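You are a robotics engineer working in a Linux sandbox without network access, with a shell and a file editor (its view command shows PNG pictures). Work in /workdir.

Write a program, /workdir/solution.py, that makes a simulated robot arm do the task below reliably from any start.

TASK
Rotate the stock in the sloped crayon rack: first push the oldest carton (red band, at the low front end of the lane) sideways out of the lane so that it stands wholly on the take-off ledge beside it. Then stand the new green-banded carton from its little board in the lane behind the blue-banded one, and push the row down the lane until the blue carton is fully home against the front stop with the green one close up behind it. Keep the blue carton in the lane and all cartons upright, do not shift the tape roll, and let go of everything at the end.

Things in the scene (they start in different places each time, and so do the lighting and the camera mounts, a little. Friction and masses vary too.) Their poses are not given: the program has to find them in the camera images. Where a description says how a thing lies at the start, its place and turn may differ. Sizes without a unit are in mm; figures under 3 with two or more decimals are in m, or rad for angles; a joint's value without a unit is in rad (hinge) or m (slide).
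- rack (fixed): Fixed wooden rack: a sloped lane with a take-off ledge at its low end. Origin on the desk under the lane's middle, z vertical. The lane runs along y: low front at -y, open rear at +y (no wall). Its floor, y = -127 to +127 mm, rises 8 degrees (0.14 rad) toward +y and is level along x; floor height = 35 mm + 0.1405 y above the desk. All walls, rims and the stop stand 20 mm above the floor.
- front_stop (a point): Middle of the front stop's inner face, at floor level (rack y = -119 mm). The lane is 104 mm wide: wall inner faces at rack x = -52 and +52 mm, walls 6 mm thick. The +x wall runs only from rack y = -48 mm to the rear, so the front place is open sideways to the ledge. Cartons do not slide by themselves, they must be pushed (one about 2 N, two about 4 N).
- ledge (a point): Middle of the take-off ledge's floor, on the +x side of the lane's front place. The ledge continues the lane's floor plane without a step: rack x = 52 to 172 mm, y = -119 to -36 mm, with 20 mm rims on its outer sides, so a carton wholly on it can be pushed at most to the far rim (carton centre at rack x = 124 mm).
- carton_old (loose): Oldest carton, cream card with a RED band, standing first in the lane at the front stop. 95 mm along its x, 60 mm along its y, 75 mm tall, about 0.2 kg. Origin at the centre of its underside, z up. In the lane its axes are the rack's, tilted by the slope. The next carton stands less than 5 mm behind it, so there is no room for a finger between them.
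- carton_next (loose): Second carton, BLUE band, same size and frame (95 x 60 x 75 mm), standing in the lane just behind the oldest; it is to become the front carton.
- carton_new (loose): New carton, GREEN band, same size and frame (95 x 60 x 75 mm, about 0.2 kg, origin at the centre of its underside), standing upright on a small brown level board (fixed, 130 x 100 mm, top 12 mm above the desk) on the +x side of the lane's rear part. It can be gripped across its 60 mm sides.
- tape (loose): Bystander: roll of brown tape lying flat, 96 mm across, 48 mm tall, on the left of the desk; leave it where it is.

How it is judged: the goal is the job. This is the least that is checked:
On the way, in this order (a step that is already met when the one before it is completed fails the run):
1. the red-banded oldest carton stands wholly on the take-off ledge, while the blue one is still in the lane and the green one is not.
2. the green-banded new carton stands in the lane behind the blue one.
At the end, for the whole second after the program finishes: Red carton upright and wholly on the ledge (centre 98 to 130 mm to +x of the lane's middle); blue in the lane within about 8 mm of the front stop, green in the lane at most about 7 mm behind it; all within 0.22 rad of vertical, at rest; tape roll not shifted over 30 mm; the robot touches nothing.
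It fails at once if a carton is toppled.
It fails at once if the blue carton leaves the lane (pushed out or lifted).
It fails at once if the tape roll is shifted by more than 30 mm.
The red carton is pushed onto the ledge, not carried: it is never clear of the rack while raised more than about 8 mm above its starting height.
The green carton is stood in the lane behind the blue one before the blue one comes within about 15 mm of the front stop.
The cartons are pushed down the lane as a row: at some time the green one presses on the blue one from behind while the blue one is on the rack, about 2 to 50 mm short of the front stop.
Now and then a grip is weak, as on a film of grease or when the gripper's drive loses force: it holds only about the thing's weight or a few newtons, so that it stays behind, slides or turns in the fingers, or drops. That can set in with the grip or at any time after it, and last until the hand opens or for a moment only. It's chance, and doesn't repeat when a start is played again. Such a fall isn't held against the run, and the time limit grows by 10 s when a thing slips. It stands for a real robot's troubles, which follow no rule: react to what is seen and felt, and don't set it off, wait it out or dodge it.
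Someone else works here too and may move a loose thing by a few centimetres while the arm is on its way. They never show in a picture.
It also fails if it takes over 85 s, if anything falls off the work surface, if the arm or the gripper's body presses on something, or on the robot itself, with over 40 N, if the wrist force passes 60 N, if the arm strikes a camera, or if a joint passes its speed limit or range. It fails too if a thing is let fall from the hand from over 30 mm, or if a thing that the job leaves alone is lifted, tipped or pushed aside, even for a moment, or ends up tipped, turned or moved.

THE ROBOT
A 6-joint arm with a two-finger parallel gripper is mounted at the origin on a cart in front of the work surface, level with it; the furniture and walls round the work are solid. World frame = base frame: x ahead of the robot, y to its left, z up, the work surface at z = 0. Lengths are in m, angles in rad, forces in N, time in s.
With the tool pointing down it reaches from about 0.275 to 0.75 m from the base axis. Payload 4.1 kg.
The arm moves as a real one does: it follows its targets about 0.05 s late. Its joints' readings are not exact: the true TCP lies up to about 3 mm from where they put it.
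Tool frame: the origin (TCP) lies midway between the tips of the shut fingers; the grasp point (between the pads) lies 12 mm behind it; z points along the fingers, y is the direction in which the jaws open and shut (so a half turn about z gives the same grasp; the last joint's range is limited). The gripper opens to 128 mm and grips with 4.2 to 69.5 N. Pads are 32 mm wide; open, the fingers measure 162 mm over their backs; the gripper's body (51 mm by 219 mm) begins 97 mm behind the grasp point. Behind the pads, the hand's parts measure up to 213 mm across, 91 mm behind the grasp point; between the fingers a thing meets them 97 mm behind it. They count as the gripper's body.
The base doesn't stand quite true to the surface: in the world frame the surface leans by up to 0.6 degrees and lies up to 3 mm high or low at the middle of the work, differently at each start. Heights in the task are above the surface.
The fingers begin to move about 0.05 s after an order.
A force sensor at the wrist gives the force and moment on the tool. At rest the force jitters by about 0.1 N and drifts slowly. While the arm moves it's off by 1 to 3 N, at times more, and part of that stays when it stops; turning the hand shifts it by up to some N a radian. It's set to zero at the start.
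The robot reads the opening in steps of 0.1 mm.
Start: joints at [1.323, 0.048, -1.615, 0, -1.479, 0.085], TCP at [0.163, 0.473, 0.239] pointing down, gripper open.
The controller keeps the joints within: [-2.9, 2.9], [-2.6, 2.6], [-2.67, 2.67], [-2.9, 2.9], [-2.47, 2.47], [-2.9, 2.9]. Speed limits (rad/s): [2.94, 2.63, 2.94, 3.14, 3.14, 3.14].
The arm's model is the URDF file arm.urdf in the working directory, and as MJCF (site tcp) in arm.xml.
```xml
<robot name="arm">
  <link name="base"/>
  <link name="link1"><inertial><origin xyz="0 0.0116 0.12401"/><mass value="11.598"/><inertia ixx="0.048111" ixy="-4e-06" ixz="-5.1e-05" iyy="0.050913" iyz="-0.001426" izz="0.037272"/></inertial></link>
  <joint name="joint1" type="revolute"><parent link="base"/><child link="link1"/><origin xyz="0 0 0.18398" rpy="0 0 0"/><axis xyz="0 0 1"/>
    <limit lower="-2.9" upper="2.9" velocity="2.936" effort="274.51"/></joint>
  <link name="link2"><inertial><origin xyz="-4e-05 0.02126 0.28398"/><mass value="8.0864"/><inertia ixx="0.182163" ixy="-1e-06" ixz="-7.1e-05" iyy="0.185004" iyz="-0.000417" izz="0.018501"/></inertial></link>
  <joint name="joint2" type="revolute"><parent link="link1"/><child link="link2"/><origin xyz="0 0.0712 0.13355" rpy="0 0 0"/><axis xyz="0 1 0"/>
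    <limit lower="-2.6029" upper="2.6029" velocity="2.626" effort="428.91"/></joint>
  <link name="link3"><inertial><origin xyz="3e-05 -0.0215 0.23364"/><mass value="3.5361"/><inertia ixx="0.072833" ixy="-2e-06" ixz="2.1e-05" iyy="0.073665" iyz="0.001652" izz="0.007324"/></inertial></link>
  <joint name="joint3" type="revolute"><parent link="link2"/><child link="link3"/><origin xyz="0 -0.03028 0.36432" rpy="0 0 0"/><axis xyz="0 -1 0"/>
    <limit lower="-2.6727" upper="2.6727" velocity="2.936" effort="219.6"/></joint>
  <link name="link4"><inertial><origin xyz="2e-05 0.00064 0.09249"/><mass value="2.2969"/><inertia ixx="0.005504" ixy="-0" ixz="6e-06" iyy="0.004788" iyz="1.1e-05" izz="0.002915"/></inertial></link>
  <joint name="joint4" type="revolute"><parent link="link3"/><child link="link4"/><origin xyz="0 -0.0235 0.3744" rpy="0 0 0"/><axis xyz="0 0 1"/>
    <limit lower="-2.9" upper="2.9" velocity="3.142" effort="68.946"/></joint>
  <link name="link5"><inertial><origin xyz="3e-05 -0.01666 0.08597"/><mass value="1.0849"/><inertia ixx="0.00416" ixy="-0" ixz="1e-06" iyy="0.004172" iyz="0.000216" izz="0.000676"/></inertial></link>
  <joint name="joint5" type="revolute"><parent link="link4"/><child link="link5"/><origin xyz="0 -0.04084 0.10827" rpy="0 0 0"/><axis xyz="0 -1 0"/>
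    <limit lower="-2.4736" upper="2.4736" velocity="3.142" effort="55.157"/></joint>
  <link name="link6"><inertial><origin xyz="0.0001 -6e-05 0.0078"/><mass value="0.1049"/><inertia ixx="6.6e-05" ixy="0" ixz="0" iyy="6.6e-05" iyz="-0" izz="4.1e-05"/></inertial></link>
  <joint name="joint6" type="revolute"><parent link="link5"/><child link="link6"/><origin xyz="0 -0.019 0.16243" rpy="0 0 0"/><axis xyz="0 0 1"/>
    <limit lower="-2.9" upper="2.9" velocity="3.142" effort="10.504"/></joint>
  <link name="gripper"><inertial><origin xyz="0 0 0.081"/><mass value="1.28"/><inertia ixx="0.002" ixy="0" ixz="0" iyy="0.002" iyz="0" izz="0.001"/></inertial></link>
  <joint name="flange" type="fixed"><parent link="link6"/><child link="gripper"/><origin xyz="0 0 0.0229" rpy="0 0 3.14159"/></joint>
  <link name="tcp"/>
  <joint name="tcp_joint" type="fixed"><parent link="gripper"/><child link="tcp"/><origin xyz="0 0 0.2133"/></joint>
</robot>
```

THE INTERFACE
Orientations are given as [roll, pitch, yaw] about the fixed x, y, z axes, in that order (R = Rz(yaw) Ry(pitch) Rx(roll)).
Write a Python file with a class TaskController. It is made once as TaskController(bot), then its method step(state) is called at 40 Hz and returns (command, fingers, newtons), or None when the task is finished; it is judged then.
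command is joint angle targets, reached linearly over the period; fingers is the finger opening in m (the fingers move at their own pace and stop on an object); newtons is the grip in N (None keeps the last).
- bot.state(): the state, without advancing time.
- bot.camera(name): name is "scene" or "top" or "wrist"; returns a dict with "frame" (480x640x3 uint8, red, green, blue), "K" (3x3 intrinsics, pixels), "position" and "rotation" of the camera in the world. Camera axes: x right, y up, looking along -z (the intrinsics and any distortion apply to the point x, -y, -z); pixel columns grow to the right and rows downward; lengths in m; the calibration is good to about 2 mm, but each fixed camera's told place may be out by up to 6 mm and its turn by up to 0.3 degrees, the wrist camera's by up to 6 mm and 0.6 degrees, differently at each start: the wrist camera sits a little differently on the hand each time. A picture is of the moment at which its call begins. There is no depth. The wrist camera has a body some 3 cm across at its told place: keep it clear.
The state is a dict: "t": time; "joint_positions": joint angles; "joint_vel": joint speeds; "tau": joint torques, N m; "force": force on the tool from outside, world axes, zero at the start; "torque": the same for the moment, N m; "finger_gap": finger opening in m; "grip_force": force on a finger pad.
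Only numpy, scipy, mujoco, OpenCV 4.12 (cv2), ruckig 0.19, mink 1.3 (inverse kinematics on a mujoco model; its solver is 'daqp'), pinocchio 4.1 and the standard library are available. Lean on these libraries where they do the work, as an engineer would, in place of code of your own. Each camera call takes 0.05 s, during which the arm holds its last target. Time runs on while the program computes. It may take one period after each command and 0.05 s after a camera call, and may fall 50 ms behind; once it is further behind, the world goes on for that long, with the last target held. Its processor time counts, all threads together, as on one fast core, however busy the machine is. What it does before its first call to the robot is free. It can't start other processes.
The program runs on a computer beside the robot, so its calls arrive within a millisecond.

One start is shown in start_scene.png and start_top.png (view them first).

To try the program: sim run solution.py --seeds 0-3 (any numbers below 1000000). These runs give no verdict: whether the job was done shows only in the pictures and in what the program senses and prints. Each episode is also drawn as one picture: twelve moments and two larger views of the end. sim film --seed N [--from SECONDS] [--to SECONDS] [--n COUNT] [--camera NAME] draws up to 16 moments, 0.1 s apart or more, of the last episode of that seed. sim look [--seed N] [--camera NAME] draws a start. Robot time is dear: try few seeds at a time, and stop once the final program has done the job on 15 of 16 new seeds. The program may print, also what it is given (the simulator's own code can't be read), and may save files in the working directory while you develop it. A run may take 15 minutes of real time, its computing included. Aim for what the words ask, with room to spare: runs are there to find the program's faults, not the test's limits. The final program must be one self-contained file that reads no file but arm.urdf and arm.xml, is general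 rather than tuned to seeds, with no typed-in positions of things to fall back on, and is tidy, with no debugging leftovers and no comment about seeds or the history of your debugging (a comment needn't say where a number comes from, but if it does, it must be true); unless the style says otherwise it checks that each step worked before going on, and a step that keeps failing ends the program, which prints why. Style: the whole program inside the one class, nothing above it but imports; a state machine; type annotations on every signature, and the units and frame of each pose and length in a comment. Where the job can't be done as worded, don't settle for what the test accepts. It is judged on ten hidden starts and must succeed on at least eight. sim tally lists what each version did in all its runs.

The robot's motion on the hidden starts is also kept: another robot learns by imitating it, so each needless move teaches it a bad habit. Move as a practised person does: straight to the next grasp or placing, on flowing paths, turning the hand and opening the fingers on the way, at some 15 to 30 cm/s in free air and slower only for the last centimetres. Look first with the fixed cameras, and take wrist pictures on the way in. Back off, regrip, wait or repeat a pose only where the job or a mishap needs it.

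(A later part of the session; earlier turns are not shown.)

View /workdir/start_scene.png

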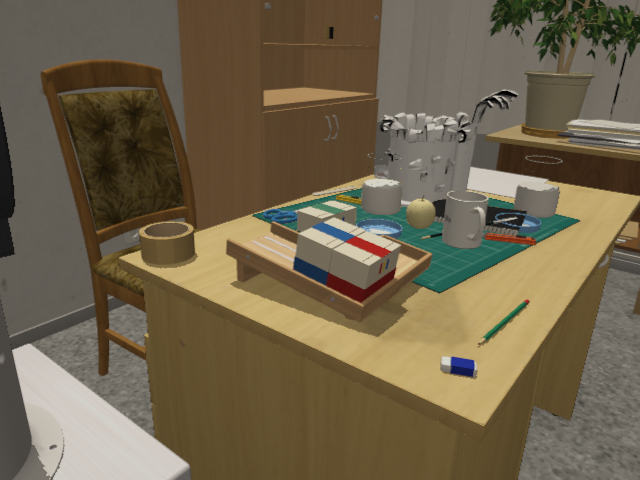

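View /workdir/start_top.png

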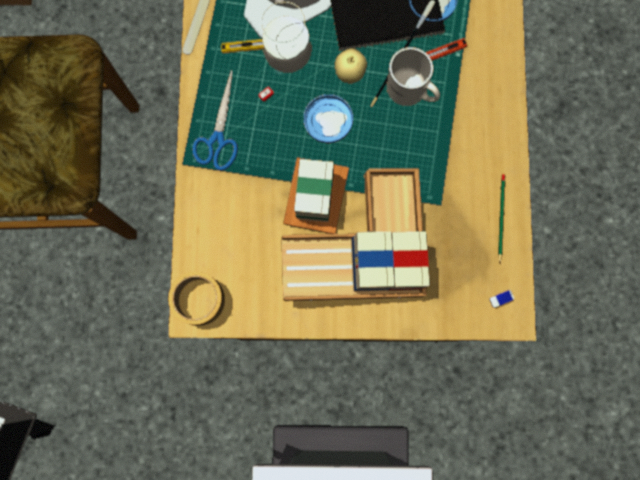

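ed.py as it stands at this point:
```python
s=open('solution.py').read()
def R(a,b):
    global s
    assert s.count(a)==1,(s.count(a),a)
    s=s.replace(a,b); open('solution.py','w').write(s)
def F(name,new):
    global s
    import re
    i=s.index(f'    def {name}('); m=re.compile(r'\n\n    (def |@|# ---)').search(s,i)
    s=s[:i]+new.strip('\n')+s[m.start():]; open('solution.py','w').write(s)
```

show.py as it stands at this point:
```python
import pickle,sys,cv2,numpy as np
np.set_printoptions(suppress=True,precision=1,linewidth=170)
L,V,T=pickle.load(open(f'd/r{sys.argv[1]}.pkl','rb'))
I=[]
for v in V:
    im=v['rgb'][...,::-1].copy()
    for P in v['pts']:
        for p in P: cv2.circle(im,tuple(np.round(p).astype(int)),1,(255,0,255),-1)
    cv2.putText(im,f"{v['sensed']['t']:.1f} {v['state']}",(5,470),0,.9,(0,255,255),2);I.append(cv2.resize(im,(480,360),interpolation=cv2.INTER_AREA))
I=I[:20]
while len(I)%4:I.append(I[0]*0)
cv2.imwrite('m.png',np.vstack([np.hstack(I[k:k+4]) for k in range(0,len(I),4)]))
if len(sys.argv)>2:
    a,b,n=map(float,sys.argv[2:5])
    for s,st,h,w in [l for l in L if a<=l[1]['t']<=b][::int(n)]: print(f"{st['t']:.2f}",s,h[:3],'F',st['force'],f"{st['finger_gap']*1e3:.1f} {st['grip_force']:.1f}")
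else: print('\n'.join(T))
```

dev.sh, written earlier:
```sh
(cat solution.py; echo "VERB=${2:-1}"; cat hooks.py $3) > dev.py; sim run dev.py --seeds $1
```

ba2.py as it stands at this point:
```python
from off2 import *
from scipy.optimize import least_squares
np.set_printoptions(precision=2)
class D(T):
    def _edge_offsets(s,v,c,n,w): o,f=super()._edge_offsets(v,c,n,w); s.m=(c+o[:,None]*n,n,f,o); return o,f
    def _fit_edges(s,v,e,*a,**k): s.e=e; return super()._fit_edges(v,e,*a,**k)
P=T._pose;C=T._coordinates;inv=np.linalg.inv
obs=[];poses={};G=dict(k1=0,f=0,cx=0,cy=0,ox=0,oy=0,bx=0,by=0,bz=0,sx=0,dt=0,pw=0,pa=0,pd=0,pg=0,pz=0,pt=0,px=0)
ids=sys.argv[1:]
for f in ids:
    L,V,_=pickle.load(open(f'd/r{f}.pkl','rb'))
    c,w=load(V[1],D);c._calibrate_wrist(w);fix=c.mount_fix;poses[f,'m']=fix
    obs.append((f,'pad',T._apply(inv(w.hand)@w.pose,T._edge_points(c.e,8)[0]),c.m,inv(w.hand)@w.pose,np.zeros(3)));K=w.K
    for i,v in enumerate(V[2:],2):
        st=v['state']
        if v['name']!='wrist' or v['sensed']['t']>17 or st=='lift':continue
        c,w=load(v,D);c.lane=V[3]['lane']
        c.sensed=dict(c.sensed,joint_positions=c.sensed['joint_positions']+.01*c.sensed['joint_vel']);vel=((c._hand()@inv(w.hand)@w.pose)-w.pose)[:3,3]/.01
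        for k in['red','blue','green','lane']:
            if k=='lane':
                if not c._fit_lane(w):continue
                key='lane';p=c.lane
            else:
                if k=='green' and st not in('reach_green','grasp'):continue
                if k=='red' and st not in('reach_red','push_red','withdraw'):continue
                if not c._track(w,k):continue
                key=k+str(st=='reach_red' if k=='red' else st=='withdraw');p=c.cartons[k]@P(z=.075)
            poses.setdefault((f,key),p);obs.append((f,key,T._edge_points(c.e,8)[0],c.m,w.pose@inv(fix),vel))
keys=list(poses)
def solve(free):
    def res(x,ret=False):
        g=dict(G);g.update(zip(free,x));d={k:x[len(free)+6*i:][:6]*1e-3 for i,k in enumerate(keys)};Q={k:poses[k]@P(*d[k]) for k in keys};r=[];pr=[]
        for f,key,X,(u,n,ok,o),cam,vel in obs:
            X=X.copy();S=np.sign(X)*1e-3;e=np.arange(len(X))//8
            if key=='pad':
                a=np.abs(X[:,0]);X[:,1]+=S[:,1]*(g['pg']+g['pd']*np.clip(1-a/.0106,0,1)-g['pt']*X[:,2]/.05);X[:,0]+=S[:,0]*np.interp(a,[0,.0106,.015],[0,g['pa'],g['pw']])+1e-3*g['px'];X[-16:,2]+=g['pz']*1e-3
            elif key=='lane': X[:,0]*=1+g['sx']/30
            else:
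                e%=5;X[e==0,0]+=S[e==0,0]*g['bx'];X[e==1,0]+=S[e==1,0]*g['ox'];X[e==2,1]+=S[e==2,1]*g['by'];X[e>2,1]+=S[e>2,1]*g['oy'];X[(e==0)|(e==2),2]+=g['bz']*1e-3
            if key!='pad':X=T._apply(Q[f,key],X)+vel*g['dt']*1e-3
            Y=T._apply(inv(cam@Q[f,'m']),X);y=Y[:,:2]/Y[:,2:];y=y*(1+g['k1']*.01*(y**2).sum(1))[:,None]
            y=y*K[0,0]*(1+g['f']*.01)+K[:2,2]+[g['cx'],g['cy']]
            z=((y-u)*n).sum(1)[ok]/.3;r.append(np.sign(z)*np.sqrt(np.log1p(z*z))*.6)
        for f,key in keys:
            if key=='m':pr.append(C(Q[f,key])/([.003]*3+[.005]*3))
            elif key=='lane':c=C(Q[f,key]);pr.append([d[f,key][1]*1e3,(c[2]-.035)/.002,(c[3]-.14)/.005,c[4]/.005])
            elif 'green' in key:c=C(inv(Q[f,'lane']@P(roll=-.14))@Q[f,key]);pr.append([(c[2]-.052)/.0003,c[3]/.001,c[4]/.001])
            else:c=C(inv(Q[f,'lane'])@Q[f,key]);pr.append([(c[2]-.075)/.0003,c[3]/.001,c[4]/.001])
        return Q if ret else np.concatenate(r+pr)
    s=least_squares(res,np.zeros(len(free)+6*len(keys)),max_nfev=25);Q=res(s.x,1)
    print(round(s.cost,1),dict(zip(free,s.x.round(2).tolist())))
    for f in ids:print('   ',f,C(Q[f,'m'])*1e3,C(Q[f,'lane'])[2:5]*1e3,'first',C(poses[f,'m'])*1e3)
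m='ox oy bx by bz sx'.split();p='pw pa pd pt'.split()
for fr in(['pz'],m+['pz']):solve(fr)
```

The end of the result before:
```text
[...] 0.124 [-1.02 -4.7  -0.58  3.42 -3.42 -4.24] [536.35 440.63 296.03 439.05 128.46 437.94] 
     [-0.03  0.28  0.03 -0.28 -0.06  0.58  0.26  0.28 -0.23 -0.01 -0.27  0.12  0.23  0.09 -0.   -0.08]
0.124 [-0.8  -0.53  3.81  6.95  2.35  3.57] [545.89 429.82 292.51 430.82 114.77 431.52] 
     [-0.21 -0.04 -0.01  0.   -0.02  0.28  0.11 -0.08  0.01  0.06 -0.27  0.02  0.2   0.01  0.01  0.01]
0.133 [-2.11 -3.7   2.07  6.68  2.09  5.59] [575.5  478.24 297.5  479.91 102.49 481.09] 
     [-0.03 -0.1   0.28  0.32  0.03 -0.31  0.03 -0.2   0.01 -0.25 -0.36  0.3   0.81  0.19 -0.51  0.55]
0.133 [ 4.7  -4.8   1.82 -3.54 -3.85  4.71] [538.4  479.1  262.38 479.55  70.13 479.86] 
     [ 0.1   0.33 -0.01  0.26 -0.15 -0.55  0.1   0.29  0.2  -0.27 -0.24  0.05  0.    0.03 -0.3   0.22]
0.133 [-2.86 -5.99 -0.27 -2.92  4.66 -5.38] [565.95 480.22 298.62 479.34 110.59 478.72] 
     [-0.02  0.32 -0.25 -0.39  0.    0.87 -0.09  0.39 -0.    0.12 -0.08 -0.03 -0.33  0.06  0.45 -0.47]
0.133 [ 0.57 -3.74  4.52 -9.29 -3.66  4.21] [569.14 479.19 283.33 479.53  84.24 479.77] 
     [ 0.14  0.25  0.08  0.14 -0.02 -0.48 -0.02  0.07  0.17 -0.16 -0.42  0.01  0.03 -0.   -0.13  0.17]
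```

```bash
cd /workdir; python3 - <<'E'
from ed import *
R("0.0255, 0.132","0.0255, 0.1236")
R("None, cv2.INTER_LINEAR)","None, cv2.INTER_LINEAR, borderMode=cv2.BORDER_REPLICATE)")
E
sh dev.sh 1; sh dev.sh 3-7
```

```text
seed 1: ran (22.1 s, 0.35 s of it while the program computed)
  peaks (forces smoothed over 0.04 s; joint_speed as a share of its limit): {'wrist_N': 9.65, 'joint_speed': 0.28}
  printed:
    9.7 s, carry: the carton slipped out of the fingers -> put_back
    log 33522
    lane dx [-0.9  3.3] red[114.  -90.4  -0.2] green[ -0.5 -30.4   0.4] blue[ -1.2 -91.3  -0.4] {'set_down': 10, 'push_row': 14, 'withdraw': 7}
    20.7 s, withdraw: the stock is rotated -> done
    log 33522
    0.23 survey fix True [ 3.1 -3.3  1.5  3.8  3.   4. ] green [ 144.4   69.9  -33.1 -137.1   28.3  202.4]
    2.92 reach_red red True 0.89 1.0 [  2.8 -96.1   0.9  -0.    0.   -4. ]
    2.92 reach_red blue True 0.9 1.0 [  3.6 -34.9   1.   -0.    0.   -3.7]
    2.92 reach_red lane True [501.6  37.6  35.2 140.    0.7 221.2]
    5.28 push_red red True 0.89 0.9 [114.4 -90.7  -0.5  -0.    0.   -1.2]
    6.97 reach_green green True 0.88 0.89 [ 143.7   71.3  -33.3 -137.    29.   211.8]
    8.03 grasp green True 0.86 0.98 [ 144.1   71.1  -33.4 -137.    29.   211.9]
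    8.72 lift held True 0.86 0.98 [  0.3 -24.   -0.2] [ 144.6   80.3   31.3 -137.3   26.8  212.1]
    9.70 carry held False 0 0.98 [  0.3 -24.   -0.2] [ 144.6   80.3   31.3 -137.3   26.8  212.1]
    10.20 find_green fallen False 0.41 0.98 [ 144.6   80.3   31.3 -137.3   26.8  212.1]
    10.97 find_green fallen True 0.71 1.0 [ 150.3   74.1  -34.5 -136.7   13.1  179.8]
    11.99 reach_green green True 0.89 0.99 [ 150.7   74.7  -33.2 -136.7   13.   178.8]
    13.04 grasp green True 0.86 0.95 [ 150.9   74.5  -34.  -136.7   12.8  177.1]
    13.74 lift held True 0.86 0.98 [  0.3 -24.7  -0.2] [ 151.6   83.8   31.  -136.9   10.5  177.4]
    14.74 carry held True 0.87 0.95 [  0.3 -24.7  -0.2] [ 2.8 61.3 33.7 -4.7  3.3  5.5]
    14.74 carry blue True 0.8 1.0 [ -0.1 -27.9   0.7   0.    0.    4.8]
    15.89 set_down held True 0.87 0.98 [  0.3 -24.7  -0.2] [ 0.3 61.1  0.5 -0.1 -0.7  0.1]
    16.09 set_down green True 0.87 0.98 [-0.3 61.   0.5 -0.   0.   2.8]
    20.69 withdraw green True 0.89 0.87 [ -0.5 -30.4   0.4   0.    0.   -0.7]
    20.69 withdraw blue True 0.9 0.82 [ -1.2 -91.3  -0.4   0.    0.    2.9]
    20.69 withdraw red True 0.87 1.0 [114.  -90.4  -0.2  -0.    0.    3.7]
seed 1 drawn, picture: /workdir/pics/film_13_1.png
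1 run
seed 3: ran (17.41 s, 0.21 s of it while the program computed)
  peaks (forces smoothed over 0.04 s; joint_speed as a share of its limit): {'wrist_N': 20.65, 'joint_speed': 0.31}
  printed:
    log 31212
    0.28 survey fix True [-0.8 -1.   3.9  4.7  2.5  3.6] green [ 148.5   77.6  -34.2 -139.4   13.1   93.2]
    3.33 reach_red red True 0.9 1.0 [  0.6 -84.8  -4.5  -0.    0.   -6.1]
    3.33 reach_red blue True 0.89 0.99 [  1.4 -23.2  -4.1  -0.   -0.   -2.5]
    3.33 reach_red lane True [505.7 -83.6  31.7 140.    0.9  40.3]
    5.71 push_red red True 0.89 0.94 [113.7 -90.5   1.3  -0.   -0.    0.1]
    7.41 reach_green green True 0.89 0.97 [ 143.6   79.4  -32.5 -139.4   12.4   94.6]
    8.46 grasp green True 0.87 0.8 [ 144.1   79.1  -31.3 -139.4   12.4   94.7]
    9.16 lift held True 0.86 0.77 [  0.5 -22.7  -0.4] [ 144.8   88.5   32.6 -139.3   10.1   95.2]
    10.13 carry held True 0.86 0.77 [  0.5 -22.7  -0.4] [ 3.3 62.2 33.6 -5.   3.3  3.5]
    10.13 carry blue True 0.77 0.83 [ -4.2 -28.1  -0.6  -0.   -0.   -5.8]
    lane dx [-1.2  0.5] red[113.  -90.5   0.7] green[  0.3 -30.4  -1.6] blue[ -5.1 -91.1  -1.9] {'set_down': 29, 'push_row': 13, 'withdraw': 7}
    16.1 s, withdraw: the stock is rotated -> done
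    log 31212
    0.28 survey fix True [-0.8 -1.   3.9  4.7  2.5  3.6] green [ 148.5   77.6  -34.2 -139.4   13.1   93.2]
    3.33 reach_red red True 0.9 1.0 [  0.6 -84.8  -4.5  -0.    0.   -6.1]
    3.33 reach_red blue True 0.89 0.99 [  1.4 -23.2  -4.1  -0.   -0.   -2.5]
    3.33 reach_red lane True [505.7 -83.6  31.7 140.    0.9  40.3]
    5.71 push_red red True 0.89 0.94 [113.7 -90.5   1.3  -0.   -0.    0.1]
    7.41 reach_green green True 0.89 0.97 [ 143.6   79.4  -32.5 -139.4   12.4   94.6]
    8.46 grasp green True 0.87 0.8 [ 144.1   79.1  -31.3 -139.4   12.4   94.7]
    9.16 lift held True 0.86 0.77 [  0.5 -22.7  -0.4] [ 144.8   88.5   32.6 -139.3   10.1   95.2]
    10.13 carry held True 0.86 0.77 [  0.5 -22.7  -0.4] [ 3.3 62.2 33.6 -5.   3.3  3.5]
    10.13 carry blue True 0.77 0.83 [ -4.2 -28.1  -0.6  -0.   -0.   -5.8]
    11.28 set_down held True 0.86 0.8 [  0.5 -22.7  -0.4] [ 0.7 60.9  1.  -0.2 -1.4  0.4]
    11.48 set_down green True 0.87 0.84 [ 0.8 60.7  1.   0.  -0.   2.1]
    16.06 withdraw green True 0.86 0.86 [  0.3 -30.4  -1.6   0.   -0.   -8.2]
    16.06 withdraw blue True 0.89 0.85 [ -5.1 -91.1  -1.9  -0.   -0.   -6.6]
    16.06 withdraw red True 0.88 1.0 [113.  -90.5   0.7   0.   -0.   -7.4]
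seed 4: ran (16.95 s, 0.12 s of it while the program computed)
  peaks (forces smoothed over 0.04 s; joint_speed as a share of its limit): {'wrist_N': 19.47, 'joint_speed': 0.3}
  printed:
    log 33417
    0.20 survey fix True [-0.4  1.5 -2.9  3.3  0.3  6.9] green [ 144.4   77.6  -34.2 -139.7    8.5   60.1]
    2.85 reach_red red True 0.89 0.99 [  6.1 -89.8   3.4  -0.    0.    2.4]
    2.85 reach_red blue True 0.89 1.0 [  8.4 -28.6   3.6   0.    0.   -0.2]
    2.85 reach_red lane True [488.6  26.6  38.6 140.   -0.4  39. ]
    5.15 push_red red True 0.89 1.0 [114.7 -90.8  -0.7  -0.    0.   -2.1]
    6.85 reach_green green True 0.9 0.99 [ 143.1   78.8  -35.  -139.7    8.9   60.3]
    7.90 grasp green True 0.82 0.93 [ 143.4   78.6  -35.  -139.7    9.    61.2]
    8.62 lift held True 0.84 0.93 [  0.4 -23.9  -0.2] [ 144.    88.3   32.6 -139.4    7.    61.6]
    9.60 carry held True 0.84 0.98 [  0.4 -23.9  -0.2] [ 2.9 61.4 33.6 -5.7  3.4  2.9]
    9.60 carry blue True 0.81 0.98 [  1.  -28.    0.2   0.    0.    2.5]
    lane dx [-1.  -0.7] red[114.  -90.4  -0.3] green[  0.  -30.1   0.1] blue[  0.2 -91.2  -0.7] {'set_down': 30, 'push_row': 11}
    15.6 s, withdraw: the stock is rotated -> done
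    log 33417
    0.20 survey fix True [-0.4  1.5 -2.9  3.3  0.3  6.9] green [ 144.4   77.6  -34.2 -139.7    8.5   60.1]
    2.85 reach_red red True 0.89 0.99 [  6.1 -89.8   3.4  -0.    0.    2.4]
    2.85 reach_red blue True 0.89 1.0 [  8.4 -28.6   3.6   0.    0.   -0.2]
    2.85 reach_red lane True [488.6  26.6  38.6 140.   -0.4  39. ]
    5.15 push_red red True 0.89 1.0 [114.7 -90.8  -0.7  -0.    0.   -2.1]
    6.85 reach_green green True 0.9 0.99 [ 143.1   78.8  -35.  -139.7    8.9   60.3]
    7.90 grasp green True 0.82 0.93 [ 143.4   78.6  -35.  -139.7    9.    61.2]
    8.62 lift held True 0.84 0.93 [  0.4 -23.9  -0.2] [ 144.    88.3   32.6 -139.4    7.    61.6]
    9.60 carry held True 0.84 0.98 [  0.4 -23.9  -0.2] [ 2.9 61.4 33.6 -5.7  3.4  2.9]
    9.60 carry blue True 0.81 0.98 [  1.  -28.    0.2   0.    0.    2.5]
    10.80 set_down held True 0.83 0.95 [  0.4 -23.9  -0.2] [ 0.7 61.2  0.   0.1 -1.3  0.2]
    11.00 set_down green True 0.83 0.95 [ 0.7 61.2 -0.   0.   0.  -0.6]
    15.60 withdraw green True 0.87 1.0 [  0.  -30.1   0.1   0.    0.   -1.1]
    15.60 withdraw blue True 0.89 0.95 [  0.2 -91.2  -0.7   0.    0.    5.4]
    15.60 withdraw red True 0.88 1.0 [114.  -90.4  -0.3  -0.    0.    0.1]
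seed 5: ran (20.07 s, 0.22 s of it while the program computed)
  peaks (forces smoothed over 0.04 s; joint_speed as a share of its limit): {'wrist_N': 10.99, 'joint_speed': 0.34}
  printed:
    8.7 s, lift: the carton slid in the fingers -> put_back
    log 30098
    lane dx [-1.1  3.3] red[113.7 -90.8  -1.4] green[ -0.3 -30.7  -1.7] blue[ -4.3 -91.5  -2.3] {'put_back': 14, 'set_down': 14, 'push_row': 7}
    18.7 s, withdraw: the stock is rotated -> done
    log 30098
    0.29 survey fix True [-2.   3.5  0.2  0.8 -0.7 -3.6] green [ 151.9   63.1  -32.1 -130.4   51.1  371.7]
    2.99 reach_red red True 0.9 1.0 [  2.  -88.8  -2.3  -0.    0.   -1.7]
    2.99 reach_red blue True 0.9 1.0 [  2.1 -27.6  -1.2   0.   -0.   -2.2]
    2.99 reach_red lane True [ 525.7    8.8   33.9  140.     0.3 -109.7]
    5.32 push_red red True 0.9 0.99 [114.1 -90.7  -0.9  -0.    0.   -1.2]
    6.99 reach_green green True 0.89 1.0 [ 148.5   65.4  -31.6 -130.3   51.4  375.5]
    8.04 grasp green True 0.82 0.98 [ 149.    65.1  -31.1 -130.2   51.5  376.5]
    8.74 lift held True 0.85 0.93 [  1.1 -29.9  -2.3] [ 150.2   74.    26.3 -130.7   47.   376.1]
    10.64 find_green fallen True 0.87 0.98 [ 150.3   66.2  -31.7 -117.3   48.2  376.3]
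    11.17 grasp green True 0.82 0.97 [ 150.4   66.3  -31.3 -117.2   48.3  377.3]
    11.87 lift held True 0.81 0.98 [  0.2 -22.9  -0.6] [ 151.    75.5   33.1 -117.6   45.8  378.2]
    12.87 carry held True 0.82 0.95 [  0.2 -22.9  -0.6] [ 2.2 60.4 33.6 -5.4  4.8 13.4]
    12.87 carry blue True 0.76 1.0 [ -3.5 -28.5  -0.9   0.    0.    2.8]
    13.97 set_down held True 0.81 0.97 [  0.2 -22.9  -0.6] [ 0.6 60.7  1.3  0.2 -1.2  0.1]
    14.17 set_down green True 0.83 0.98 [ 0.6 59.3  0.9  0.   0.   1.7]
    18.72 withdraw green True 0.87 0.89 [ -0.3 -30.7  -1.7   0.    0.   -1.5]
    18.72 withdraw blue True 0.89 0.99 [ -4.3 -91.5  -2.3   0.    0.    1. ]
    18.72 withdraw red True 0.86 1.0 [113.7 -90.8  -1.4  -0.    0.   -1.7]
seed 6: ran (17.15 s, 0.1 s of it while the program computed)
  peaks (forces smoothed over 0.04 s; joint_speed as a share of its limit): {'wrist_N': 18.49, 'joint_speed': 0.31}
  printed:
    log 31827
    0.17 survey fix True [-3.  -2.1  5.5  3.9  4.   3. ] green [ 139.    94.2  -36.5 -132.8   44.3  320.1]
    3.08 reach_red red True 0.9 1.0 [ -0.6 -85.4   1.9  -0.    0.   -4.3]
    3.08 reach_red blue True 0.9 1.0 [ -4.2 -24.2   2.1   0.    0.   -5.2]
    3.08 reach_red lane True [490.9 -55.9  37.7 140.    0.7 -64.3]
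    5.33 push_red red True 0.9 1.0 [114.6 -90.8  -0.8   0.    0.    0.3]
    7.08 reach_green green True 0.89 1.0 [ 140.6   93.9  -36.7 -132.9   44.   322.6]
    8.12 grasp green True 0.87 0.98 [ 141.    93.9  -36.5 -132.9   44.3  324.5]
    8.85 lift held True 0.87 0.98 [  0.6 -23.6  -0.4] [ 141.7  103.7   31.8 -133.2   42.   324.8]
    9.82 carry held True 0.87 0.95 [  0.6 -23.6  -0.4] [ 3.2 62.1 33.4 -5.7  5.2 13.5]
    9.82 carry blue True 0.79 1.0 [ -0.6 -28.1   0.3   0.    0.    5.4]
    lane dx [-0.7  0.6] red[114.  -90.6  -0.6] green[  0.2 -30.4   0.1] blue[ -1.7 -91.2  -0.5] {'set_down': 28, 'push_row': 8}
    15.8 s, withdraw: the stock is rotated -> done
    log 31827
    0.17 survey fix True [-3.  -2.1  5.5  3.9  4.   3. ] green [ 139.    94.2  -36.5 -132.8   44.3  320.1]
    3.08 reach_red red True 0.9 1.0 [ -0.6 -85.4   1.9  -0.    0.   -4.3]
    3.08 reach_red blue True 0.9 1.0 [ -4.2 -24.2   2.1   0.    0.   -5.2]
    3.08 reach_red lane True [490.9 -55.9  37.7 140.    0.7 -64.3]
    5.33 push_red red True 0.9 1.0 [114.6 -90.8  -0.8   0.    0.    0.3]
    7.08 reach_green green True 0.89 1.0 [ 140.6   93.9  -36.7 -132.9   44.   322.6]
    8.12 grasp green True 0.87 0.98 [ 141.    93.9  -36.5 -132.9   44.3  324.5]
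    8.85 lift held True 0.87 0.98 [  0.6 -23.6  -0.4] [ 141.7  103.7   31.8 -133.2   42.   324.8]
    9.82 carry held True 0.87 0.95 [  0.6 -23.6  -0.4] [ 3.2 62.1 33.4 -5.7  5.2 13.5]
    9.82 carry blue True 0.79 1.0 [ -0.6 -28.1   0.3   0.    0.    5.4]
    11.00 set_down held True 0.87 0.95 [  0.6 -23.6  -0.4] [ 0.7 61.   0.4  0.  -1.4  0.3]
    11.20 set_down green True 0.87 1.0 [ 0.8 61.   0.5 -0.   0.  -1.3]
    15.80 withdraw green True 0.85 0.98 [  0.2 -30.4   0.1   0.    0.   -1.2]
    15.80 withdraw blue True 0.89 1.0 [ -1.7 -91.2  -0.5   0.    0.    4.3]
    15.80 withdraw red True 0.87 1.0 [114.  -90.6  -0.6  -0.    0.    4.6]
seed 7: ran (16.97 s, 0.2 s of it while the program computed)
  peaks (forces smoothed over 0.04 s; joint_speed as a share of its limit): {'wrist_N': 22.27, 'joint_speed': 0.32}
  printed:
    log 31917
    0.28 survey fix True [ 1.8 -0.7  2.6  7.8 -3.2  6.2] green [ 142.7   60.   -31.7 -140.     2.2   15.7]
    3.08 reach_red red True 0.9 1.0 [ -1.5 -89.1  -0.4  -0.   -0.   -0.6]
    3.08 reach_red blue True 0.9 0.96 [  1.8 -27.9   0.5   0.   -0.   -3. ]
    3.08 reach_red lane True [ 486.5  -39.2   35.6  140.     0.2 -137.6]
    5.38 push_red red True 0.9 0.97 [114.  -90.8  -0.3   0.    0.   -1.1]
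    7.03 reach_green green True 0.9 0.99 [ 140.2   60.6  -30.1 -140.     1.7   13.2]
    8.07 grasp green True 0.86 0.98 [ 140.5   60.2  -29.7 -140.     1.8   14. ]
    8.75 lift held True 0.84 0.98 [  0.4 -23.4  -0.4] [ 141.3   68.9   31.3 -139.5   -0.8   14.5]
    9.70 carry held True 0.85 0.95 [  0.4 -23.4  -0.4] [ 3.5 60.7 33.4 -6.5  3.6  0.9]
    9.70 carry blue True 0.81 0.98 [  0.7 -28.4  -0.8   0.   -0.   -3.1]
    lane dx [-1.1  2.1] red[113.5 -91.1  -1. ] green[  0.2 -30.7  -1.4] blue[  0.2 -91.7  -2.4] {'grasp': 7, 'set_down': 33, 'push_row': 10}
    15.6 s, withdraw: the stock is rotated -> done
    log 31917
    0.28 survey fix True [ 1.8 -0.7  2.6  7.8 -3.2  6.2] green [ 142.7   60.   -31.7 -140.     2.2   15.7]
    3.08 reach_red red True 0.9 1.0 [ -1.5 -89.1  -0.4  -0.   -0.   -0.6]
    3.08 reach_red blue True 0.9 0.96 [  1.8 -27.9   0.5   0.   -0.   -3. ]
    3.08 reach_red lane True [ 486.5  -39.2   35.6  140.     0.2 -137.6]
    5.38 push_red red True 0.9 0.97 [114.  -90.8  -0.3   0.    0.   -1.1]
    7.03 reach_green green True 0.9 0.99 [ 140.2   60.6  -30.1 -140.     1.7   13.2]
    8.07 grasp green True 0.86 0.98 [ 140.5   60.2  -29.7 -140.     1.8   14. ]
    8.75 lift held True 0.84 0.98 [  0.4 -23.4  -0.4] [ 141.3   68.9   31.3 -139.5   -0.8   14.5]
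    9.70 carry held True 0.85 0.95 [  0.4 -23.4  -0.4] [ 3.5 60.7 33.4 -6.5  3.6  0.9]
    9.70 carry blue True 0.81 0.98 [  0.7 -28.4  -0.8   0.   -0.   -3.1]
    10.85 set_down held True 0.85 0.95 [  0.4 -23.4  -0.4] [ 0.8 60.8  1.1  0.2 -1.5  0.3]
    11.05 set_down green True 0.86 0.95 [ 0.8 60.8  0.8  0.  -0.   1.9]
    15.62 withdraw green True 0.86 0.97 [  0.2 -30.7  -1.4   0.    0.   -5.1]
    15.62 withdraw blue True 0.89 1.0 [  0.2 -91.7  -2.4   0.    0.   -0.8]
    15.62 withdraw red True 0.88 1.0 [113.5 -91.1  -1.    0.    0.   -2.8]
seed 3 drawn, picture: /workdir/pics/film_18_3.png
seed 4 drawn, picture: /workdir/pics/film_18_4.png
seed 5 drawn, picture: /workdir/pics/film_18_5.png
seed 6 drawn, picture: /workdir/pics/film_18_6.png
seed 7 drawn, picture: /workdir/pics/film_18_7.png
5 run
```

```bash
cd /workdir; python3 show.py 31917 10.4 11.1 1; echo; python3 show.py 33522 8.6 9.8 1; echo;  python3 show.py 30098 8.1 10.7 3; python3 show.py 33522 >/dev/null; sed -i "s/(\['pz'\],m+\['pz'\])/(m+['pz','pw','pa','px'],)/" ba2.py; OMP_NUM_THREADS=1 python3 ba2.py 32457 30798 31212 33417 31827 31917
```

View /workdir/m.png

```text
10.40 set_down [ 0.  61.  28.6] F [-0.4 -1.2 -1.8] 60.0 20.0
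10.43 set_down [ 0.  61.1 28.1] F [ 0.2 -0.4 -1.9] 60.0 20.0
10.45 set_down [-0.1 61.1 27.6] F [ 0.4 -0.5 -1.9] 60.0 20.0
10.47 set_down [-0.4 61.  27. ] F [-0.2 -0.7 -2.9] 60.0 20.0
10.50 set_down [-0.7 61.  26.5] F [-0.3 -0.7 -2.3] 60.0 20.0
10.53 set_down [-0.8 60.9 26.1] F [-0.4 -0.8 -2.2] 60.0 20.0
10.55 set_down [-0.7 61.  25.8] F [-0.4 -0.7 -1.9] 60.0 20.0
10.57 set_down [-0.5 61.  25.7] F [-0.3 -0.6 -2. ] 60.0 20.0
10.60 set_down [-0.4 61.  25.5] F [-0.1 -0.7 -2.1] 60.0 20.0
10.62 set_down [-0.2 61.  25.3] F [-0.2 -0.6 -1.8] 60.0 20.0
10.65 set_down [-0.1 61.  25.1] F [-0.3 -0.3 -1.7] 60.0 20.0
10.68 set_down [ 0.1 61.1 25. ] F [-0.2 -0.4 -1.7] 60.0 20.0
10.70 set_down [ 0.1 61.1 24.7] F [-0.5 -0.3 -2. ] 60.0 20.0
10.72 set_down [ 0.2 61.1 24.4] F [-0.7 -0.7 -0.5] 60.0 20.0
10.75 set_down [ 0.2 61.1 24.4] F [-5.3 -4.4 22.2] 60.0 20.0
10.78 set_down [ 0.2 61.1 24.3] F [-6.9 -5.3 32. ] 60.0 20.0
10.80 set_down [ 0.1 61.1 24.3] F [-4.5 -5.1 16.1] 60.0 20.0
10.82 set_down [ 0.2 61.2 24.4] F [-0.4 -0.6 -0.3] 60.0 20.0
10.85 set_down [ 0.4 61.2 24.5] F [-0.2 -0.7 -1.4] 60.0 20.0
10.93 set_down [ 0.4 61.2 24.5] F [ 0.2 -0.7 -0.9] 60.0 20.0
10.95 set_down [ 0.5 61.2 24.5] F [ 0.2 -0.8 -0.6] 60.0 20.0
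10.97 set_down [ 0.4 61.2 24.4] F [-0.2 -0.6  0. ] 61.5 0.0
11.00 set_down [ 0.4 61.2 24.4] F [ 0.  -0.3 -0.1] 64.5 0.0
11.03 set_down [ 0.4 61.2 24.4] F [-0.1 -0.5 -0. ] 67.6 0.0
11.05 reach_row [ 0.4 61.2 24.4] F [-0.1 -0.4 -0. ] 69.4 0.0

8.60 lift [144.3  81.3  38.5] F [-1.2  1.6 -2.2] 59.9 20.0
8.62 lift [144.4  81.9  42.5] F [-0.   1.2 -1.3] 59.9 20.0
8.65 lift [144.5  82.4  46.3] F [-0.9  0.3 -0.9] 59.9 20.0
8.68 lift [144.4  82.9  49.6] F [-0.9 -0.2 -1.9] 59.9 20.0
8.70 lift [144.3  83.3  52.6] F [-0.4 -0.2 -1.6] 59.9 20.0
8.72 carry [144.3  83.7  55.1] F [-0.4 -0.2 -1.2] 59.9 20.0
8.80 carry [144.9  84.4  59.7] F [ 0.2  0.  -0.3] 59.9 14.5
8.82 carry [144.8  84.4  59.9] F [ 0.5 -0.1 -0.8] 59.9 11.9
8.85 carry [144.1  84.4  59.9] F [ 0.2 -0.3 -1.2] 59.9 11.1
8.88 carry [143.2  84.3  60. ] F [-0.4 -0.1 -1.2] 59.9 10.8
8.90 carry [142.2  84.2  60.1] F [-0.9 -0.3 -2. ] 59.9 10.7
8.93 carry [141.3  84.2  60.3] F [-0.8  0.4 -1.8] 59.9 10.7
8.95 carry [140.2  84.1  60.6] F [-0.2  0.5 -1.7] 59.9 10.7
8.97 carry [138.9  84.1  60.9] F [-0.5 -0.  -1.4] 59.9 10.7
9.00 carry [137.3  84.   61. ] F [ 0.   0.2 -0.6] 58.3 0.0
9.03 carry [135.5  83.7  61.2] F [ 0.3 -0.2 -0.2] 47.7 0.0
9.05 carry [133.2  83.4  61.1] F [ 1.6  0.5 -0.4] 37.1 0.0
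9.07 carry [130.4  82.9  61.1] F [ 0.3  0.2 -0.1] 26.5 0.0
9.10 carry [127.   82.3  60.9] F [ 0.4 -0.2 -0.1] 16.2 0.0
9.12 carry [123.2  81.6  60.7] F [0.3 0.9 0.9] 9.7 0.0
9.15 carry [118.9  80.9  60.4] F [0.5 0.6 1. ] 5.7 0.0
9.18 carry [114.1  80.1  60.1] F [ 1.   1.  -0.1] 3.4 0.0
9.20 carry [108.9  79.2  59.9] F [1.5 0.8 1.3] 1.9 0.0
9.22 carry [103.3  78.3  59.6] F [2.1 0.5 0.6] 1.2 0.0
9.25 carry [97.4 77.3 59.2] F [1.2 0.6 1. ] 0.7 0.0
9.28 carry [91.3 76.4 59. ] F [0.1 1.1 0.6] 0.4 0.0
9.30 carry [84.9 75.4 58.6] F [1.  1.2 0. ] 0.4 0.0
9.32 carry [78.4 74.4 58.3] F [-0.6  0.   0.1] 0.4 0.0
9.35 carry [71.6 73.3 58. ] F [-1.1 -1.   0. ] 0.4 0.0
9.38 carry [64.8 72.2 57.7] F [-1.6 -1.2 -0.5] 0.4 0.0
9.40 carry [58.1 71.1 57.4] F [-1.4  0.6 -1.4] 0.4 0.0
9.43 carry [51.4 70.  57.2] F [-1.   0.6 -0.2] 0.4 0.0
9.45 carry [45. 69. 57.] F [-2.   1.2 -0.7] 0.4 0.0
9.47 carry [38.9 68.  56.9] F [-2.  -0.4 -0.9] 0.4 0.0
9.50 carry [33.1 67.  56.7] F [-1.7 -0.4 -1.3] 0.4 0.0
9.53 carry [27.7 66.1 56.8] F [-2.3 -0.2 -0.9] 0.4 0.0
9.55 carry [22.7 65.2 56.8] F [-0.7  0.6  0.5] 0.4 0.0
9.57 carry [18.2 64.4 56.9] F [-1.2  1.3  1.2] 0.4 0.0
9.60 carry [14.1 63.7 57.1] F [-2.1  0.4  0.5] 0.4 0.0
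9.62 carry [10.6 63.  57.3] F [-1.8 -1.5  0.7] 0.4 0.0
9.65 carry [ 7.5 62.4 57.4] F [-1.1 -1.3 -0.1] 0.4 0.0
9.68 carry [ 4.9 62.  57.6] F [-0.9 -0.7 -0.6] 0.4 0.0
9.70 find_green [ 2.8 61.6 57.8] F [-1.1 -0.7  0.4] 0.4 0.0
9.78 find_green [ 0.1 60.9 58.2] F [-2.1 -0.7  0.2] 0.4 0.0
9.80 find_green [ 0.4 60.8 58.3] F [-1.  -0.6  0.9] 0.4 0.0

8.12 lift [148.6  68.7  -7.6] F [ 0.5 -0.4 -2.6] 60.0 20.0
8.19 lift [148.8  68.8  -7.1] F [ 0.6 -0.1 -2.9] 60.0 20.0
8.27 lift [149.3  69.3  -5. ] F [ 1.1  0.4 -3.8] 59.9 20.0
8.34 lift [148.9  69.8  -0.1] F [ 0.7  0.6 -3.7] 59.9 20.0
8.42 lift [148.4  70.9   8. ] F [ 0.8 -0.1 -4.8] 59.9 20.0
8.49 lift [148.2  72.3  18.9] F [ 0.5  0.3 -3.6] 59.9 20.0
8.57 lift [148.6  74.2  31.6] F [ 2.   1.7 -3.4] 59.9 20.0
8.64 lift [149.1  76.1  44. ] F [ 1.3  0.9 -1.9] 59.9 20.0
8.72 lift [149.1  77.4  53.6] F [ 2.2 -0.7 -1.7] 59.9 20.0
8.84 put_back [149.5  78.5  59.9] F [ 1.6  0.1 -1.8] 59.9 20.0
8.92 put_back [147.9  77.9  59.1] F [ 0.2 -0.2 -2.4] 59.9 20.0
8.99 put_back [147.5  77.5  57. ] F [-0.2 -0.6 -1.8] 59.9 20.0
9.07 put_back [148.6  77.3  53.8] F [ 0.8 -0.3 -1.8] 59.9 20.0
9.14 put_back [148.5  76.7  49.1] F [ 0.6 -0.2 -1.4] 59.9 20.0
9.22 put_back [147.9  75.8  43.8] F [ 0.   0.1 -2.8] 59.9 20.0
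9.29 put_back [147.8  75.   38.9] F [ 0.2 -0.6 -2.5] 59.9 20.0
9.37 put_back [148.   74.5  34.6] F [ 0.5  0.4 -2.2] 59.9 20.0
9.44 put_back [148.4  74.1  30.6] F [ 0.3  0.2 -2.4] 59.9 20.0
9.52 put_back [148.7  73.6  26.5] F [ 0.7 -0.7 -2.6] 59.9 20.0
9.59 put_back [148.9  73.   22.3] F [ 0.  -0.6 -1.5] 59.9 20.0
9.67 put_back [149.   72.4  17.9] F [ 0.9 -0.6 -1.8] 59.9 20.0
9.74 put_back [149.   71.7  13.3] F [ 1.5 -0.7 -2.5] 59.9 20.0
9.82 put_back [149.   71.2   8.8] F [-0.  -0.3 -2.6] 59.9 20.0
9.89 put_back [149.3  70.7   5.2] F [ 0.2  0.3 -2.6] 59.9 20.0
9.97 put_back [149.4  70.4   2.9] F [ 0.6 -0.1 -2.6] 59.9 20.0
10.04 put_back [148.8  70.    1. ] F [ 0.3 -0.3 -2.3] 59.9 20.0
10.12 put_back [149.   69.9   0.2] F [ 0.9 -0.  -2.6] 59.9 20.0
10.19 put_back [149.4  69.9  -0.3] F [ 0.9 -0.1 -2.5] 59.9 20.0
10.27 put_back [149.6  69.9  -1. ] F [ 0.6 -0.4 -2.8] 59.9 20.0
10.34 put_back [149.6  69.8  -1.3] F [-1.7 -1.  12.1] 59.9 20.0
10.42 find_green [149.7  69.9  -1.3] F [ 0.5 -0.3 -0.3] 59.9 20.0
10.49 find_green [149.7  69.9  -1.3] F [ 0.8 -0.1  0. ] 64.5 0.0
10.57 find_green [149.7  69.9  -1.3] F [ 0.8 -0.1  0.2] 77.9 0.0
10.64 grasp [149.7  69.9  -1.3] F [ 0.7 -0.2 -0.1] 86.0 0.0
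582.2 {'ox': 0.03, 'oy': 0.03, 'bx': -0.04, 'by': 0.03, 'bz': 0.02, 'sx': -0.02, 'pz': 0.12, 'pw': 0.08, 'pa': 0.06, 'px': 1.89}
    32457 [-4.92 -6.43  1.68  1.81 14.    1.84] [ 37.52 145.4   -0.24] first [-3.88 -4.43  2.26  3.17 10.    4.99]
    30798 [-3.36 -7.11 -1.02  0.04  6.04 -9.44] [ 34.39 148.09   1.01] first [-1.13 -5.17 -0.47  1.19 -2.99 -4.48]
    31212 [-2.43 -2.68  3.45  5.5   8.94 -0.69] [ 32.3  143.24  -8.75] first [-0.84 -0.98  3.92  4.67  2.55  3.58]
    33417 [-1.54  0.01 -3.13  5.83  4.35  2.55] [ 38.49 139.27   7.21] first [-0.43  1.49 -2.87  3.38  0.4   6.78]
    31827 [-3.82 -3.66  5.14  5.98  7.23 -0.03] [ 37.91 141.86   8.04] first [-3.15 -2.14  5.51  3.89  4.75  2.7 ]
    31917 [ 0.6  -2.49  2.05  8.35  1.37  2.38] [ 35.98 148.86  -2.25] first [ 1.77 -0.74  2.56  7.78 -3.15  6.27]
```

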